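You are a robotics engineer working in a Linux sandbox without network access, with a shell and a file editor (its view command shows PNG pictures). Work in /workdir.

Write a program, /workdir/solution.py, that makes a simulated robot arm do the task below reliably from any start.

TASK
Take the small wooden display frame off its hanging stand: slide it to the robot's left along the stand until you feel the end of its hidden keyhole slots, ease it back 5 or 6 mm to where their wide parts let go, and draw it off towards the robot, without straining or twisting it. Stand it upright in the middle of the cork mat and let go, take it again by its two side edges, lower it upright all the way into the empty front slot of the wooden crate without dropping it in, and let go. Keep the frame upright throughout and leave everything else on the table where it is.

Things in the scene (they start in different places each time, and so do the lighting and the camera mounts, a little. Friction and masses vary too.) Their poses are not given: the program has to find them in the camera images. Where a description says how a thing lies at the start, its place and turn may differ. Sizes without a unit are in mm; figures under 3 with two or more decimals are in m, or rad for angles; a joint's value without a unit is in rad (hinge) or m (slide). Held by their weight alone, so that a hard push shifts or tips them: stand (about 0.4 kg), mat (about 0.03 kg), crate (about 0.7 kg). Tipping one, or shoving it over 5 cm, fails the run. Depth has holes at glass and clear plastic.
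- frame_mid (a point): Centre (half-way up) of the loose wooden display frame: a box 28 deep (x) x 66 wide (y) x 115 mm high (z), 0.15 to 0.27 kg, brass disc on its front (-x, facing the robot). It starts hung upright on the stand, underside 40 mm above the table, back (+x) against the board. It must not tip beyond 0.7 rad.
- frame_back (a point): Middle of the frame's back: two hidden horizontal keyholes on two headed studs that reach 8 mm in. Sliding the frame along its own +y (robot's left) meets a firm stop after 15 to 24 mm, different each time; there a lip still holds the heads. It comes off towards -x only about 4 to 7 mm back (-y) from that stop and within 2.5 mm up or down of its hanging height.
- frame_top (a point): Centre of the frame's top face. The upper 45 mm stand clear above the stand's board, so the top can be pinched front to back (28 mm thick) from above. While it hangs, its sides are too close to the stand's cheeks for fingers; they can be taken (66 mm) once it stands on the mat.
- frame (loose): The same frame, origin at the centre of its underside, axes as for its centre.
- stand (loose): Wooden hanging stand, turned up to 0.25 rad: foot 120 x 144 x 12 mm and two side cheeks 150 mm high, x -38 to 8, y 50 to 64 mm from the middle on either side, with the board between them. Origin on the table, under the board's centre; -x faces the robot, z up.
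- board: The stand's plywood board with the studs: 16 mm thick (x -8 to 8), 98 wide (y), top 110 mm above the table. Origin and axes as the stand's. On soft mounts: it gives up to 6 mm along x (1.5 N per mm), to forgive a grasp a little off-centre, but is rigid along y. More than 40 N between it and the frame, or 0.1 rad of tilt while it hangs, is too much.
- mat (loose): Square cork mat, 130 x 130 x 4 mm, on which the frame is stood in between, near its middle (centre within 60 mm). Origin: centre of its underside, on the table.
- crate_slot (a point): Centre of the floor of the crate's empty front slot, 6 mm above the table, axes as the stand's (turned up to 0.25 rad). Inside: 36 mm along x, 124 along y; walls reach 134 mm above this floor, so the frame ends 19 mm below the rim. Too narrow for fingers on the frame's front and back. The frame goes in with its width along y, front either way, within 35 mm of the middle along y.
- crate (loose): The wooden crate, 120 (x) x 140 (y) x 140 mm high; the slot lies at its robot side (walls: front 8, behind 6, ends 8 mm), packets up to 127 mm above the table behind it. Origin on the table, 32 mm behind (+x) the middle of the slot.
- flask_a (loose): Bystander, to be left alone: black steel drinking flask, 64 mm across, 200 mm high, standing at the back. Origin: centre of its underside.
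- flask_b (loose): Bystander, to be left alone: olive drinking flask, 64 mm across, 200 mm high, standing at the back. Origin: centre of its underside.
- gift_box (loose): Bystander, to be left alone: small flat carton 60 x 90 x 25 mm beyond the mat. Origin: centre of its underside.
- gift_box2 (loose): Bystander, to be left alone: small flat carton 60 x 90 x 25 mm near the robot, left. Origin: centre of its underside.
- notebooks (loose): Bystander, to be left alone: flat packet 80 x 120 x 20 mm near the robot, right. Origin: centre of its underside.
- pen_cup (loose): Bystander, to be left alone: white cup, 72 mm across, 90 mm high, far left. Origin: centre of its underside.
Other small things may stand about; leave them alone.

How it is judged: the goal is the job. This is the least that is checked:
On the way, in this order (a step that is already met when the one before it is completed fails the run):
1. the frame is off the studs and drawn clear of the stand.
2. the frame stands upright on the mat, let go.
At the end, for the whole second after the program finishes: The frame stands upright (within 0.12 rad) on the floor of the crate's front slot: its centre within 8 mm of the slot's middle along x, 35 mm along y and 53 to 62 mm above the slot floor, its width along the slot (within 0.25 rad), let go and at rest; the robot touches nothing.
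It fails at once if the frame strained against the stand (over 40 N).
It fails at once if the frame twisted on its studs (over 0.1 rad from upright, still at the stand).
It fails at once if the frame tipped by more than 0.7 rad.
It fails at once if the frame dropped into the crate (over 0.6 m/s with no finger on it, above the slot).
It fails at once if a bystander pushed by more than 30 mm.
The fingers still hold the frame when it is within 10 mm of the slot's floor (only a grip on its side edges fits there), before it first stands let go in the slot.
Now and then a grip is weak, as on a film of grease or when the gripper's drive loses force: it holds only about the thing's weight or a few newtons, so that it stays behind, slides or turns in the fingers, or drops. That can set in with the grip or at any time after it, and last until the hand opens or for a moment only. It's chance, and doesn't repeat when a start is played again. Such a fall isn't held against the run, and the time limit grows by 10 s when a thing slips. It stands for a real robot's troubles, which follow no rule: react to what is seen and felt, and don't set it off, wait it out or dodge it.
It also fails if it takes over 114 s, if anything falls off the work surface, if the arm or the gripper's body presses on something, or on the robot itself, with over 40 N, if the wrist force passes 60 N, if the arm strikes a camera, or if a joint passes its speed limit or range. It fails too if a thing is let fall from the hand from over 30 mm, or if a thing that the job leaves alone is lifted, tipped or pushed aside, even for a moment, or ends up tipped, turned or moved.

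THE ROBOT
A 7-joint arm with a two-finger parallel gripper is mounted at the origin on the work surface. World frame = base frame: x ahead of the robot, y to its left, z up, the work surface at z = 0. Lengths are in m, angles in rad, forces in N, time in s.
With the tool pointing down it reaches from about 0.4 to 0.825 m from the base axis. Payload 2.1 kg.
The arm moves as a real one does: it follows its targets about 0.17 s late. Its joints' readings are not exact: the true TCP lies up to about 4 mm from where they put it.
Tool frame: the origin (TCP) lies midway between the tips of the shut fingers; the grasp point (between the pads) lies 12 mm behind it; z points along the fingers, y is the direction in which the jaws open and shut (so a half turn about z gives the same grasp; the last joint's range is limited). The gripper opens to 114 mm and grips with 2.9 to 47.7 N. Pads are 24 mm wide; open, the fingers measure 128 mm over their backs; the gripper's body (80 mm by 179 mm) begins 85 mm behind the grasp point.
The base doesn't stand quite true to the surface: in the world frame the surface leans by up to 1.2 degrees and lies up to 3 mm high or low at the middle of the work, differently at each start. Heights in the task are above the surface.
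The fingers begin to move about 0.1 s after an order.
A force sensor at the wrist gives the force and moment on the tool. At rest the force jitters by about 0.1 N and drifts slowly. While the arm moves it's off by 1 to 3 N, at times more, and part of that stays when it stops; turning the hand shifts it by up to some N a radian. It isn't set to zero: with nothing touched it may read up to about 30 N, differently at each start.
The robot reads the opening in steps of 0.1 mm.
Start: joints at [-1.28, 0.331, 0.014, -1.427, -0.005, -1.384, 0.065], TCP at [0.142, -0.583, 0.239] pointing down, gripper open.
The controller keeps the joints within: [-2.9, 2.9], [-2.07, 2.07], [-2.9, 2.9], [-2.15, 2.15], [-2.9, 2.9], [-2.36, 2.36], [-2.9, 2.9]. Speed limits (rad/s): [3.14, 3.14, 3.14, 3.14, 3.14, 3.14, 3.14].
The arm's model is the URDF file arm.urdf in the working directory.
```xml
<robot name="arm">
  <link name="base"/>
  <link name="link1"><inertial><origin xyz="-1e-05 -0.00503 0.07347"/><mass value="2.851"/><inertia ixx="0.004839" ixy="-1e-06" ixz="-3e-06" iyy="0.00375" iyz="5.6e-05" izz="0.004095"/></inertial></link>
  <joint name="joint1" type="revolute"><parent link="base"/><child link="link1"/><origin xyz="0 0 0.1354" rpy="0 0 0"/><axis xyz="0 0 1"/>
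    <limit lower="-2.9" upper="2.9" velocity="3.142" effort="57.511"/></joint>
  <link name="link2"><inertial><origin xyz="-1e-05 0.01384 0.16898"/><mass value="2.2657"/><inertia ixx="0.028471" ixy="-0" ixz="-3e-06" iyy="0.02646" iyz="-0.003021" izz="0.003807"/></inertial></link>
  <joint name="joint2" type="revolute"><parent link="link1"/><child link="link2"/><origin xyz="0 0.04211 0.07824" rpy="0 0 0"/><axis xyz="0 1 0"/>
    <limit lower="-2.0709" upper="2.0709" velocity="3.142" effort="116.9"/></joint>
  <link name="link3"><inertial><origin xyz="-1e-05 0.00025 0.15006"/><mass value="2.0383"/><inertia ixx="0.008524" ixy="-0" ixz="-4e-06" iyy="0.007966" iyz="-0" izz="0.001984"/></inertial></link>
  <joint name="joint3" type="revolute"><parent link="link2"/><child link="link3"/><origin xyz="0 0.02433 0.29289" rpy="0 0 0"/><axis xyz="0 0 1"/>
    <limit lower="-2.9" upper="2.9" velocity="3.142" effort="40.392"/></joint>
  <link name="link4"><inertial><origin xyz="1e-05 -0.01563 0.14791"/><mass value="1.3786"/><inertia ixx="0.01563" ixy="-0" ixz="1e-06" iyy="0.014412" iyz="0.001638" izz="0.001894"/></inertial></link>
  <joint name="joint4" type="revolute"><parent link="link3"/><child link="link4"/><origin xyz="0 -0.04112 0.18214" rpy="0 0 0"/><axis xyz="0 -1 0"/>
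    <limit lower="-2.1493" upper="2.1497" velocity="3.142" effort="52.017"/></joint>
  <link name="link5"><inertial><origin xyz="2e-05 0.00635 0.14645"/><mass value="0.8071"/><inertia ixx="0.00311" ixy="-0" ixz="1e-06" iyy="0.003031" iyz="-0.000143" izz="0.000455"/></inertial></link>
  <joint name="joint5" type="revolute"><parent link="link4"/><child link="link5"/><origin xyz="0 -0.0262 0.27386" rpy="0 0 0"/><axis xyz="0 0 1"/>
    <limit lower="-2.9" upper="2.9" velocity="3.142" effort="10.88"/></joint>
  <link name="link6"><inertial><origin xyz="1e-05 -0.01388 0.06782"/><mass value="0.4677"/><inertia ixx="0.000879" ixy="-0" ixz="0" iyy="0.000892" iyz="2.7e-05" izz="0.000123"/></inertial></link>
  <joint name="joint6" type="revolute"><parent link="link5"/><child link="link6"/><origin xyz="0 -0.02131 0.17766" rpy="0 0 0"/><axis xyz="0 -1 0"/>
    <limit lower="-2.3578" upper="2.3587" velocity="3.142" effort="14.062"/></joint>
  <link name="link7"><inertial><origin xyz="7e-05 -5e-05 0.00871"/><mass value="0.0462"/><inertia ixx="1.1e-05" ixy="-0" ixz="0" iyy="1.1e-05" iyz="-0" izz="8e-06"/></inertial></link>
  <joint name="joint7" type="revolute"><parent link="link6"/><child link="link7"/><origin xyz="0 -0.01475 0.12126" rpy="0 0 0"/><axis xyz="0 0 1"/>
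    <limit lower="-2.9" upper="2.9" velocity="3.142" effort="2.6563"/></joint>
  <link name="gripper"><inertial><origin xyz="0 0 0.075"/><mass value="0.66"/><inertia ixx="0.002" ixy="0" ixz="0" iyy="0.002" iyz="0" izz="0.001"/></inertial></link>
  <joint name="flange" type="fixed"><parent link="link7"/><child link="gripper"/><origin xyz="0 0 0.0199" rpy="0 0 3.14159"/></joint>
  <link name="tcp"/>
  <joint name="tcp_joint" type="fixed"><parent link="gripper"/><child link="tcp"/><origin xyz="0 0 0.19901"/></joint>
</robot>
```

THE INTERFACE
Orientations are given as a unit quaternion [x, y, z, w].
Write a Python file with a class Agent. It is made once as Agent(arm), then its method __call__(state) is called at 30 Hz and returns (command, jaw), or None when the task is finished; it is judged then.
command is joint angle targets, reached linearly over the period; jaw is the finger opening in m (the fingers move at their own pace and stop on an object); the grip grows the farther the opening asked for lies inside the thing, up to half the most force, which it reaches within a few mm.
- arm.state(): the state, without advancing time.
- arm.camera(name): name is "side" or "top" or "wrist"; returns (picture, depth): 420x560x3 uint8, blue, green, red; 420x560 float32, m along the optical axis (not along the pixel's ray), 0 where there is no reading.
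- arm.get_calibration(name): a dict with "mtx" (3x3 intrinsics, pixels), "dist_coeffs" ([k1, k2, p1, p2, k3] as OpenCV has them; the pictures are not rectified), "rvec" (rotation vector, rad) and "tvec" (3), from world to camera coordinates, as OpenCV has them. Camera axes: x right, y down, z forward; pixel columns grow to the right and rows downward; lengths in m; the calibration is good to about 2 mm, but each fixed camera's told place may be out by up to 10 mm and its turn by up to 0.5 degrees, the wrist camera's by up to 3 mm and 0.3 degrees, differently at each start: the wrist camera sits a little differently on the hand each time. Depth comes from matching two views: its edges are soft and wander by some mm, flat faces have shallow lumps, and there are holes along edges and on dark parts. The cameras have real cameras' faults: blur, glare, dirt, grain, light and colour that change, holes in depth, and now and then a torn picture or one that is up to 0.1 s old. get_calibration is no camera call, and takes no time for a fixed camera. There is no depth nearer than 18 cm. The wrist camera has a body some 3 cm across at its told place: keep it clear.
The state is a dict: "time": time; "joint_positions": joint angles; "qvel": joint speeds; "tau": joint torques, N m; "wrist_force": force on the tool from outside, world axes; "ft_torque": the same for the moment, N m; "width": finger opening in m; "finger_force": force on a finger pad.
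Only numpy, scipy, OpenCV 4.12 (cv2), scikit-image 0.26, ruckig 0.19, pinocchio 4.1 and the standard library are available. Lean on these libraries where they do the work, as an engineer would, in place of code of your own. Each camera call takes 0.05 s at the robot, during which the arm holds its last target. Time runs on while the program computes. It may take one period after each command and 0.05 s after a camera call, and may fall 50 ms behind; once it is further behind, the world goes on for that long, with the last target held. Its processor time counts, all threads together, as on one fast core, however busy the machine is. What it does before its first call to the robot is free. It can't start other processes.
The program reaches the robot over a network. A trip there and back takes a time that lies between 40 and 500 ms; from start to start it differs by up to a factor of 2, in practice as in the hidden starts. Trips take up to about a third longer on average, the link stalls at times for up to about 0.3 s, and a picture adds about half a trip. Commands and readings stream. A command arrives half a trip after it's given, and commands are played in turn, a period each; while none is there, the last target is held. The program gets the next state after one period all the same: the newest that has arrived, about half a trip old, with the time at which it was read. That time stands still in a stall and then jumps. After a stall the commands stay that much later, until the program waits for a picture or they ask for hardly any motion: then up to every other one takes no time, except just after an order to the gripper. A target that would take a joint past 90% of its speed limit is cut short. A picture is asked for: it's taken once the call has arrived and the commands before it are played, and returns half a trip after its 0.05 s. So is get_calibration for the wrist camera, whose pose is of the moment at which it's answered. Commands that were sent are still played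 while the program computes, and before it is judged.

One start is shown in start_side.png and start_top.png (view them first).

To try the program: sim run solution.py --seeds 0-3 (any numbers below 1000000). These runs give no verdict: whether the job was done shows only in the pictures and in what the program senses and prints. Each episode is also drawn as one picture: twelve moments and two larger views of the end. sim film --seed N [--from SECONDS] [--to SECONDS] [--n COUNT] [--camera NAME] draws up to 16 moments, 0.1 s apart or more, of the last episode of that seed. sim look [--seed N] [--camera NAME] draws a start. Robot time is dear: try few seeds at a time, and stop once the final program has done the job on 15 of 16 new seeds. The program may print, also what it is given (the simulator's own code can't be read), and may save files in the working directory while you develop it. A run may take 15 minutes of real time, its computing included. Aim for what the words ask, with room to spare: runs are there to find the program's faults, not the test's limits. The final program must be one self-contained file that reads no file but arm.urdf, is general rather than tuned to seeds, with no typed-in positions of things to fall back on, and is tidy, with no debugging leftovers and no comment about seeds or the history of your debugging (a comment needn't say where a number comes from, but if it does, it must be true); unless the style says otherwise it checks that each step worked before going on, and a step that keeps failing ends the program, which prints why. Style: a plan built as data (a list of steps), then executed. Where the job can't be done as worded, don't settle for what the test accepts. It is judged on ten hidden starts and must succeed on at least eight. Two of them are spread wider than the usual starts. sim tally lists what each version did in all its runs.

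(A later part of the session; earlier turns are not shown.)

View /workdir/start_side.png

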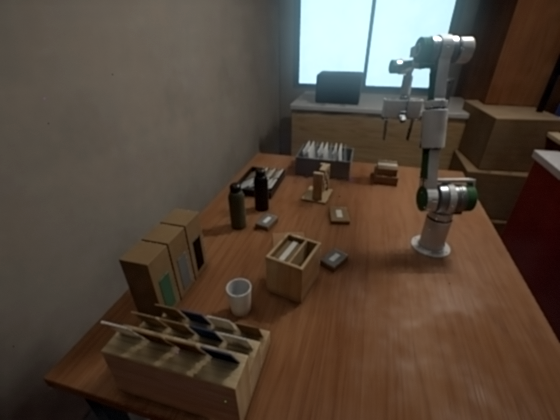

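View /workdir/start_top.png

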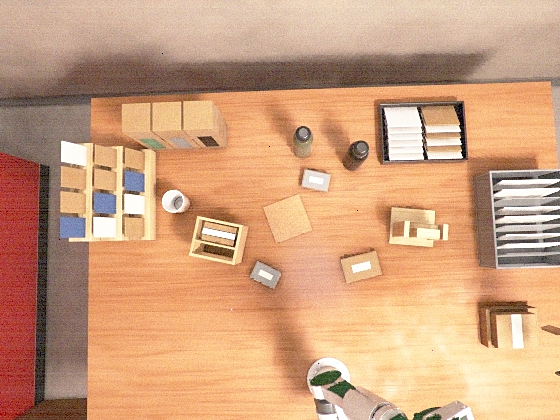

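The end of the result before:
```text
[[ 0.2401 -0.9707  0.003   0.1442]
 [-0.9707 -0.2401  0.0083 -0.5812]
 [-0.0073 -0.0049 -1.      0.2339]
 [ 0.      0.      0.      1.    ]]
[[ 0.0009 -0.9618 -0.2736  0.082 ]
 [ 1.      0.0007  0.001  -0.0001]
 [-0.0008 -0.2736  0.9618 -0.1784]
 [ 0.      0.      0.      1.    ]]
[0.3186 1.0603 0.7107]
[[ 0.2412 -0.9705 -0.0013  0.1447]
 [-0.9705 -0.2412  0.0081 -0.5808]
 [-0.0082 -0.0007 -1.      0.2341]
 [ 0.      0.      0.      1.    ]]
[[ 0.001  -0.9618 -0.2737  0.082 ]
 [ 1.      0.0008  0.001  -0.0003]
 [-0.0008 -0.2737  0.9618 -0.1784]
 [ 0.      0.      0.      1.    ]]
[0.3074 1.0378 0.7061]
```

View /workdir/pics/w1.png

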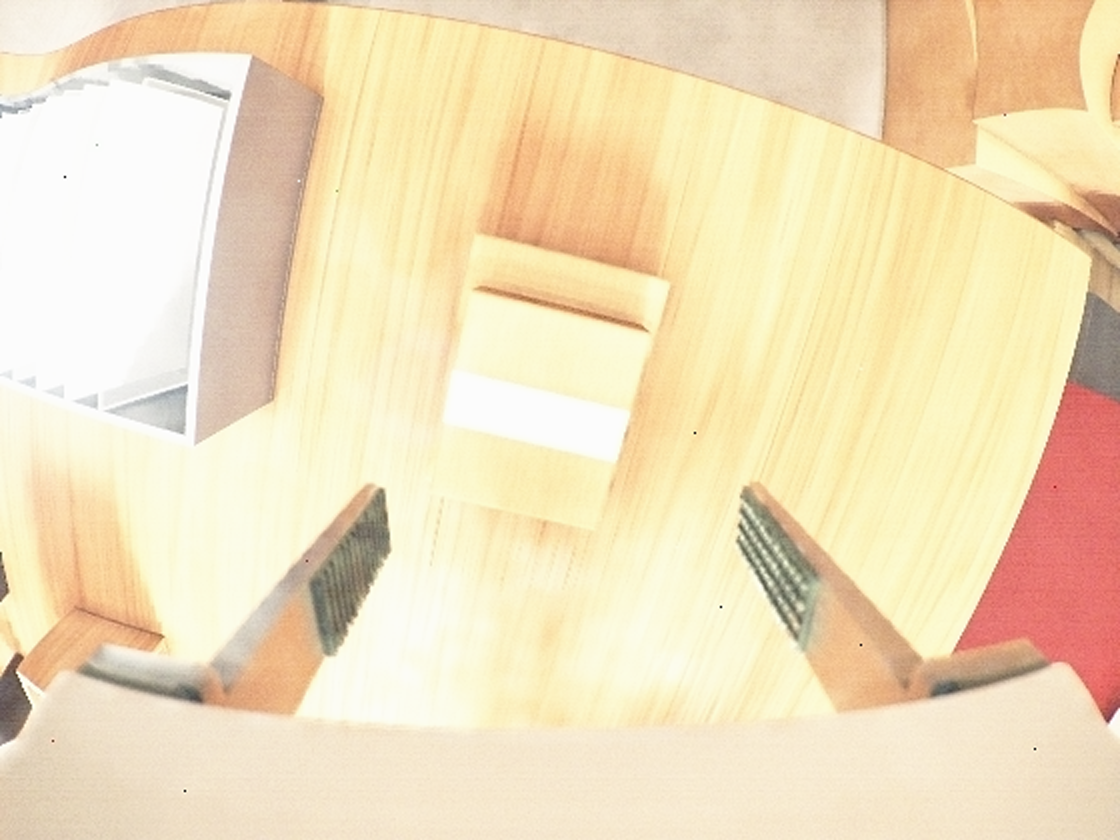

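```bash
cd /workdir; cat > dev/base.py <<'E'
import numpy as np, cv2, pinocchio as pin
from scipy.spatial.transform import Rotation, Slerp
DT=1/30
class Kin:
    def __init__(s):
        s.m=pin.buildModelFromUrdf('arm.urdf'); s.d=s.m.createData(); s.f=s.m.getFrameId('tcp')
    def fk(s,q):
        pin.framesForwardKinematics(s.m,s.d,np.asarray(q,float)); return s.d.oMf[s.f].homogeneous.copy()
    def ik(s,T,q):
        q=q.copy()
        for _ in range(20):
            C=s.fk(q); e=np.r_[T[:3,3]-C[:3,3],pin.log3(T[:3,:3]@C[:3,:3].T),-q[2]*.1]
            if np.abs(e).max()<1e-6: break
            J=pin.computeFrameJacobian(s.m,s.d,q,s.f,pin.LOCAL_WORLD_ALIGNED); J=np.vstack([J,[0,0,.1,0,0,0,0]])
            q+=np.clip(np.linalg.solve(J.T@J+1e-6*np.eye(7),J.T@e),-.3,.3)
        return q
def down(p,yaw,tilt=0):
    T=np.eye(4); T[:3,:3]=(Rotation.from_euler('z',yaw)*Rotation.from_euler('x',np.pi)*Rotation.from_euler('y',tilt)).as_matrix(); T[:3,3]=p; return T
def rays(cal):
    v,u=np.mgrid[:420,:560]
    p=cv2.undistortPointsIter(np.stack([u,v],-1).reshape(-1,1,2).astype('f8'),cal['mtx'],cal['dist_coeffs'],None,None,(3,20,1e-9)).reshape(420,560,2)
    return np.dstack([p,np.ones((420,560))])
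def campose(cal):
    C=np.eye(4);C[:3,:3]=cv2.Rodrigues(cal['rvec'])[0];C[:3,3]=cal['tvec']; return np.linalg.inv(C)
def cloud(z,r,T): return (r*z[...,None])@T[:3,:3].T+T[:3,3]
def coarse(z,cal):
    P=cloud(z,rays(cal),campose(cal))[z>0]
    m=(abs(P[:,2])<.03)&(P[:,0]>.2)&(P[:,0]<.9)&(abs(P[:,1])<.5)
    A=np.c_[P[:,:2],np.ones(len(P))]
    for it in range(5):
        c=np.linalg.lstsq(A[m],P[m][:,2],rcond=None)[0]; h=P[:,2]-A@c; m&=abs(h)<2.5*h[m].std()
    cell=.005; ij=((P[:,:2]-[.2,-.65])/cell).astype(int); ok=(ij>=0).all(1)&(ij<[160,260]).all(1)
    H=np.full((160,260),-1.); np.maximum.at(H,tuple(ij[ok].T),h[ok])
    hi=((H>.115)&(H<.17)).astype('f4'); tall=(H>.06).astype('f4')
    out={}
    g=(np.mgrid[-24:25,-24:25]*cell)
    for name,(a,b) in dict(stand=(.02,.064),crate=(.06,.07)).items():
        best=(-9,)
        for yaw in np.arange(-.45,.46,.05):
            x=abs(g[0]*np.cos(yaw)+g[1]*np.sin(yaw));y=abs(-g[0]*np.sin(yaw)+g[1]*np.cos(yaw))
            d=np.maximum(x-a,y-b); i=(d<0).astype('f4'); r=((d>.008)&(d<.03)).astype('f4')
            S=cv2.filter2D(hi,-1,i/i.sum())-2*cv2.filter2D(tall,-1,r/r.sum())
            k=np.unravel_index(S.argmax(),S.shape)
            if S[k]>best[0]: best=(S[k],.2+(k[0]+.5)*cell,-.65+(k[1]+.5)*cell,yaw)
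        out[name]=best
    return out
E
cat > dev/cap1_body.py <<'E'
import pickle,os,time
class Agent:
    def __init__(s,arm):
        s.arm=arm; s.k=Kin(); s.log=[]; s.shots=[]; s.g=s.run(); s.jaw=.114
    def __call__(s,st):
        s.st=st
        r=next(s.g,None)
        if r is not None: s.log.append((st,r))
        return r
    def hold(s,t):
        for _ in range(int(t/DT)): yield s.q,s.jaw
    def go(s,T,dur):
        q0=s.q; q1=q0.copy(); q1[0]=np.arctan2(T[1,3],T[0,3]); q1[6]=q1[0]-np.arctan2(T[1,0],T[0,0]); q1=s.k.ik(T,q1)
        print(q1.round(2),abs(s.k.fk(q1)-T).max().round(4))
        n=int(dur/DT)
        for i in range(1,n+1):
            u=i/n; s.q=q0+(q1-q0)*(10*u**3-15*u**4+6*u**5); yield s.q,s.jaw
    def shot(s,name):
        yield from s.hold(.5)
        for _ in range(2):
            im=s.arm.camera('wrist'); s.shots.append((name,im,s.arm.state(),s.arm.get_calibration('wrist') if _ else None))
    def run(s):
        s.q=s.st['joint_positions'].copy()
        top=s.arm.camera('top'); cal=s.arm.get_calibration('top'); o=coarse(top[1],cal); print(o)
        _,x,y,a=o['stand']; _,X,Y,A=o['crate']
        yield from s.go(down([.15,-.58,.32],-1.3),1)
        ex=np.array([np.cos(a),np.sin(a),0]); p=np.array([x,y,0])
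        yield from s.go(down(p+[0,0,.3]-.03*ex,a),2); yield from s.shot('stand0')
        yield from s.go(down(p+[0,0,.23]-.12*ex,a,.35),1.5); yield from s.shot('standfront')
        yield from s.go(down(p+[0,0,.23],a-np.pi/2),2); yield from s.shot('standg')
        yield from s.go(down(p+[0,0,.185],a-np.pi/2),1); yield from s.shot('standg2')
        yield from s.go(down(p+[0,0,.23],a+np.pi/2),2.5); yield from s.shot('standg3')
        yield from s.go(down([.54,0,.28],0),2); yield from s.shot('mat')
        ex=np.array([np.cos(A),np.sin(A),0]); p=np.array([X,Y,0])
        yield from s.go(down(p+[0,0,.25]-.04*ex,A),2); yield from s.shot('crate')
        yield from s.go(down(p+[0,0,.22]-.14*ex,A,.3),1.5); yield from s.shot('cratefront')
        pickle.dump(dict(top=top,cal=cal,o=o,shots=s.shots,log=s.log),open('data/c_%d.pkl'%int(1000*x),'wb'))
E
cat dev/base.py dev/cap1_body.py > dev/cap1.py
python - <<'E'
import sys,pickle;sys.path.insert(0,'dev')
from base import *
for k in (0,1):
    d=pickle.load(open(f'data/s{k}.pkl','rb')); print(coarse(d['top'][1],d['top_cal']))
K=Kin();q=np.array([0,.331,0,-1.427,0,-1.384,0])
for r in (.3,.35,.4,.5,.7,.8):
  for z in (.04,.15,.3):
    T=down([r,0,z],0);Q=K.ik(T,q);print(r,z,Q.round(2),abs(K.fk(Q)-T).max().round(4))
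print(K.ik(down([.5,0,.2],.5),q), K.fk(K.ik(down([.5,0,.2],0,.35),q)))
E
```

```text
{'stand': (np.float32(0.66745675), np.float64(0.4575), np.float64(-0.20750000000000002), np.float64(0.1999999999999999)), 'crate': (np.float32(0.56733984), np.float64(0.48750000000000004), np.float64(0.4125), np.float64(-0.0500000000000001))}
{'stand': (np.float32(0.7592136), np.float64(0.47750000000000004), np.float64(0.36249999999999993), np.float64(-0.25000000000000006)), 'crate': (np.float32(0.581581), np.float64(0.5075000000000001), np.float64(-0.1825), np.float64(0.14999999999999986))}
0.3 0.04 [ 0.12 -0.07 -0.   -2.39  0.   -0.82  0.12] 0.0
0.3 0.15 [ 0.12 -0.24 -0.   -2.23  0.   -1.15  0.12] 0.0
0.3 0.3 [ 0.12 -0.33 -0.   -1.95 -0.   -1.52  0.12] 0.0
0.35 0.04 [ 0.11  0.04  0.   -2.28  0.   -0.82  0.11] 0.0
0.35 0.15 [ 0.11 -0.13  0.   -2.14  0.   -1.12  0.11] 0.0
0.35 0.3 [ 0.11 -0.22  0.   -1.87  0.   -1.49  0.11] 0.0
0.4 0.04 [ 0.09  0.14  0.   -2.17  0.   -0.83  0.09] 0.0
0.4 0.15 [ 0.09 -0.02  0.   -2.04  0.   -1.12  0.09] 0.0
0.4 0.3 [ 0.09 -0.11 -0.   -1.78 -0.   -1.47  0.09] 0.0
0.5 0.04 [ 0.07  0.32  0.   -1.94  0.   -0.89  0.07] 0.0
0.5 0.15 [ 0.07  0.19  0.   -1.82 -0.   -1.14  0.07] 0.0
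0.5 0.3 [ 0.07  0.1   0.   -1.57 -0.   -1.47  0.07] 0.0
0.7 0.04 [ 0.05  0.67  0.   -1.37 -0.   -1.1   0.05] 0.0
0.7 0.15 [ 0.05  0.59  0.   -1.25 -0.   -1.3   0.05] 0.0
0.7 0.3 [ 0.05  0.55  0.   -0.97 -0.   -1.62  0.05] 0.0
0.8 0.04 [ 0.05  0.89  0.   -0.99 -0.   -1.27  0.05] 0.0
0.8 0.15 [ 0.05  0.83  0.   -0.84 -0.   -1.47  0.05] 0.0
0.8 0.3 [ 0.05  0.87  0.   -0.42 -0.   -1.84  0.05] 0.0
[ 7.39473750e-02  1.48833102e-01 -6.10997320e-11 -1.74480019e+00
  6.45818812e-12 -1.24795936e+00 -4.26049971e-01] [[ 9.39372694e-01 -5.50734476e-08  3.42897858e-01  5.00000006e-01]
 [-5.02872344e-08 -1.00000000e+00 -2.28493485e-08 -2.46779097e-08]
 [ 3.42897858e-01  4.22066907e-09 -9.39372694e-01  1.99999977e-01]
 [ 0.00000000e+00  0.00000000e+00  0.00000000e+00  1.00000000e+00]]
```

```bash
cd /workdir; sed -i "s/down(p+\[0,0,.23\]-.12\*ex,a,.35)/down(p+[0,0,.2]+.04*ex,a)/; s/down(p+\[0,0,.22\]-.14\*ex,A,.3)/down(p+[0,0,.2]+.0*ex,A)/" dev/cap1_body.py; cat dev/base.py dev/cap1_body.py > dev/cap1.py; sim run dev/cap1.py --seeds 0-2; ls data pics
```

```text
seed 0: ran (27.24 s, 0.38 s of it while the program computed)
  peaks (forces smoothed over 0.04 s; joint_speed as a share of its limit): {'wrist_N': 1.8, 'joint_speed': 0.74}
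  printed:
    {'stand': (np.float32(0.7592136), np.float64(0.47750000000000004), np.float64(0.36249999999999993), np.float64(-0.25000000000000006)), 'crate': (np.float32(0.581581), np.float64(0.5075000000000001), np.float64(-0.1825), np.float64(0.14999999999999986))}
    [-1.26  0.31  0.   -1.27 -0.   -1.56  0.04] 0.0
    [ 0.75  0.28  0.   -1.36 -0.   -1.5   1.  ] 0.0
    [ 0.66  0.4   0.   -1.41 -0.   -1.32  0.91] 0.0
    [ 0.71  0.34  0.   -1.44 -0.   -1.37  2.53] 0.0
    [ 0.71  0.36  0.   -1.51 -0.   -1.27  2.53] 0.0
    [ 0.71  0.34  0.   -1.44 -0.   -1.37 -0.61] 0.0
    [ 0.07  0.19  0.   -1.51 -0.   -1.44  0.07] 0.0
    [-0.31  0.13 -0.   -1.65  0.   -1.36 -0.46] 0.0
    [-0.28  0.23  0.   -1.65 -0.   -1.26 -0.43] 0.0
seed 1: ran (30.8 s, 0.32 s of it while the program computed)
  peaks (forces smoothed over 0.04 s; joint_speed as a share of its limit): {'wrist_N': 0.99, 'joint_speed': 0.74}
  printed:
    {'stand': (np.float32(0.66745675), np.float64(0.4575), np.float64(-0.20750000000000002), np.float64(0.1999999999999999)), 'crate': (np.float32(0.56733984), np.float64(0.48750000000000004), np.float64(0.4125), np.float64(-0.0500000000000001))}
    [-1.26  0.31  0.   -1.27 -0.   -1.56  0.04] 0.0
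    [-0.39  0.06  0.   -1.62 -0.   -1.47 -0.59] 0.0
    [-0.31  0.22  0.   -1.66 -0.   -1.26 -0.51] 0.0
    [-0.35  0.14 -0.   -1.69  0.   -1.32  1.02] 0.0
    [-0.35  0.16  0.   -1.76 -0.   -1.22  1.02] 0.0
    [-0.35  0.14  0.   -1.69 -0.   -1.32 -2.12] 0.0
    [ 0.07  0.19  0.   -1.51 -0.   -1.44  0.07] 0.0
    [ 0.81  0.35  0.   -1.38 -0.   -1.42  0.86] 0.0
    [ 0.76  0.43  0.   -1.37 -0.   -1.34  0.81] 0.0
seed 2: ran (27.6 s, 0.34 s of it while the program computed)
  peaks (forces smoothed over 0.04 s; joint_speed as a share of its limit): {'wrist_N': 1.7, 'joint_speed': 0.74}
  printed:
    {'stand': (np.float32(0.65411234), np.float64(0.5375000000000001), np.float64(0.3275), np.float64(-0.15000000000000008)), 'crate': (np.float32(0.6658138), np.float64(0.5825), np.float64(-0.22750000000000004), np.float64(-0.20000000000000007))}
    [-1.26  0.31  0.   -1.27 -0.   -1.56  0.04] 0.0
    [ 0.64  0.33  0.   -1.29 -0.   -1.52  0.79] 0.0
    [ 0.56  0.48  0.   -1.31 -0.   -1.36  0.71] 0.0
    [ 0.61  0.4   0.   -1.35 -0.   -1.39  2.33] 0.0
    [ 0.61  0.42  0.   -1.42 -0.   -1.3   2.33] 0.0
    [ 0.61  0.4   0.   -1.35 -0.   -1.39 -0.81] 0.0
    [ 0.07  0.19  0.   -1.51 -0.   -1.44  0.07] 0.0
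    [-0.32  0.3   0.   -1.44 -0.   -1.4  -0.12] 0.0
    [-0.31  0.4   0.   -1.41 -0.   -1.32 -0.11] 0.0
seed 0 drawn, picture: /workdir/pics/film_5_0.png
seed 1 drawn, picture: /workdir/pics/film_5_1.png
seed 2 drawn, picture: /workdir/pics/film_5_2.png
3 run
data:
c_457.pkl
c_477.pkl
c_537.pkl
s0.pkl
s1.pkl

pics:
a.png
b.png
film_5_0.png
film_5_1.png
film_5_2.png
look_1.png
look_10.png
look_11.png
look_12.png
look_13.png
look_14.png
look_15.png
look_16.png
look_17.png
look_2.png
look_3.png
look_4.png
look_5.png
look_6.png
look_7.png
look_8.png
look_9.png
w0.png
w1.png
```

```bash
cd /workdir; cat > dev/v2.py <<'E'
import sys,pickle;sys.path.insert(0,'dev')
from base import *
np.set_printoptions(precision=4,suppress=True,linewidth=150)
K=Kin()
def dv(h,z,a,b):
    c=cv2.applyColorMap(np.clip((h-a)/(b-a)*255,0,255).astype('u1'),cv2.COLORMAP_TURBO); c[z==0]=0; return c
for f in (457,477,537):
    d=pickle.load(open(f'data/c_{f}.pkl','rb')); out=[]
    for name,(im,z),st,cal in d['shots']:
        if cal is None: continue
        T=campose(cal); P=cloud(z,rays(cal),T)
        m=(z>0)&(abs(P[...,2])<.025)&(z<.6)
        A=np.dstack([P[...,:2]-[.5,0],np.ones_like(z)])
        for it in range(8):
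            c=np.linalg.lstsq(A[m],P[m][:,2],rcond=None)[0]; h=P[...,2]-A@c; m&=abs(h)<2.5*h[m].std()
        M=np.linalg.inv(K.fk(st['joint_positions']))@T
        print(f,name,c,h[m].std().round(4),M[:3,3],st['wrist_force'])
        out.append(np.hstack([im,dv(h,z,0,.17) if name!='mat' else dv(h,z,-.005,.008)]))
    cv2.imwrite(f'pics/v{f}.png',np.vstack([np.hstack(out[i:i+2]) for i in range(0,8,2)]))
E
python dev/v2.py
```

View /workdir/pics/v457.png

View /workdir/pics/v477.png

```text
457 stand0 [-0.0219 -0.0038 -0.0008] 0.001 [ 0.082  -0.0003 -0.1785] [ 2.5794 -3.371  -4.8625]
457 standfront [-0.022  -0.0049 -0.0002] 0.0008 [ 0.0819 -0.0003 -0.1783] [ 2.6612 -3.321  -4.5632]
457 standg [-0.0201 -0.0028  0.    ] 0.0009 [ 0.082  -0.0002 -0.1785] [  1.7777 -10.1107  -5.0841]
457 standg2 [-0.0201 -0.003   0.0002] 0.0008 [ 0.082  -0.0002 -0.1785] [  1.5847 -10.0059  -4.7402]
457 standg3 [-0.0204 -0.0061 -0.0007] 0.0009 [ 0.082  -0.0002 -0.1785] [-4.1768 -1.995  -4.9462]
457 mat [-0.0202 -0.0057  0.0005] 0.001 [ 0.082  -0.0001 -0.1785] [ 3.2875 -4.1357 -4.8487]
457 crate [-0.0151 -0.0054  0.0027] 0.0009 [ 0.082  -0.0003 -0.1785] [ 3.4998 -4.1862 -4.7019]
457 cratefront [-0.0158 -0.0063  0.0032] 0.0008 [ 0.082  -0.0002 -0.1785] [ 3.3557 -4.3313 -4.8623]
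477 stand0 [0.001  0.0093 0.0018] 0.001 [ 0.082  -0.0002 -0.1785] [ -1.3976   8.3091 -18.0606]
477 standfront [0.0007 0.0089 0.0024] 0.0008 [ 0.082  -0.0002 -0.1785] [ -1.7169   8.3951 -18.029 ]
477 standg [0.0049 0.0059 0.0035] 0.0009 [ 0.082  -0.0002 -0.1785] [  8.9351   9.2066 -18.0651]
477 standg2 [0.0051 0.0059 0.0037] 0.0008 [ 0.082  -0.0002 -0.1785] [  8.876    9.3515 -18.0902]
477 standg3 [-0.0024  0.0051  0.0037] 0.0009 [ 0.082  -0.0002 -0.1785] [ -0.5927  -2.1962 -18.2782]
477 mat [-0.0039  0.0098  0.0012] 0.001 [ 0.082  -0.0002 -0.1785] [ -2.3629   6.8299 -18.1653]
477 crate [-0.0057  0.011   0.0009] 0.001 [ 0.082  -0.0002 -0.1785] [ -2.8547   5.7828 -18.09  ]
477 cratefront [-0.0065  0.0105  0.0013] 0.0009 [ 0.082  -0.0002 -0.1785] [ -2.9684   5.6213 -18.069 ]
537 stand0 [0.0042 0.005  0.0027] 0.001 [ 0.0819 -0.0004 -0.1785] [ -0.5522  -2.1416 -15.2726]
537 standfront [0.0042 0.0043 0.0026] 0.0008 [ 0.082  -0.0002 -0.1785] [ -1.0543  -2.0801 -15.384 ]
537 standg [0.0018 0.0085 0.0014] 0.0009 [ 0.082  -0.0002 -0.1785] [ -0.8908  -4.6314 -15.7813]
537 standg2 [0.0018 0.0083 0.0013] 0.0008 [ 0.082  -0.0002 -0.1785] [ -1.0442  -4.6778 -15.5202]
537 standg3 [0.0079 0.0073 0.0017] 0.0009 [ 0.082  -0.0002 -0.1785] [ -3.4348  -1.9807 -15.5838]
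537 mat [ 0.0016  0.0059 -0.0004] 0.001 [ 0.082  -0.0002 -0.1785] [ -1.0264  -1.812  -15.383 ]
537 crate [-0.0014  0.0066 -0.0018] 0.001 [ 0.082  -0.0002 -0.1785] [ -0.9172  -2.08   -15.3706]
537 cratefront [-0.0014  0.0057 -0.0019] 0.0009 [ 0.0819 -0.     -0.1785] [ -0.9284  -2.0973 -15.5345]
```

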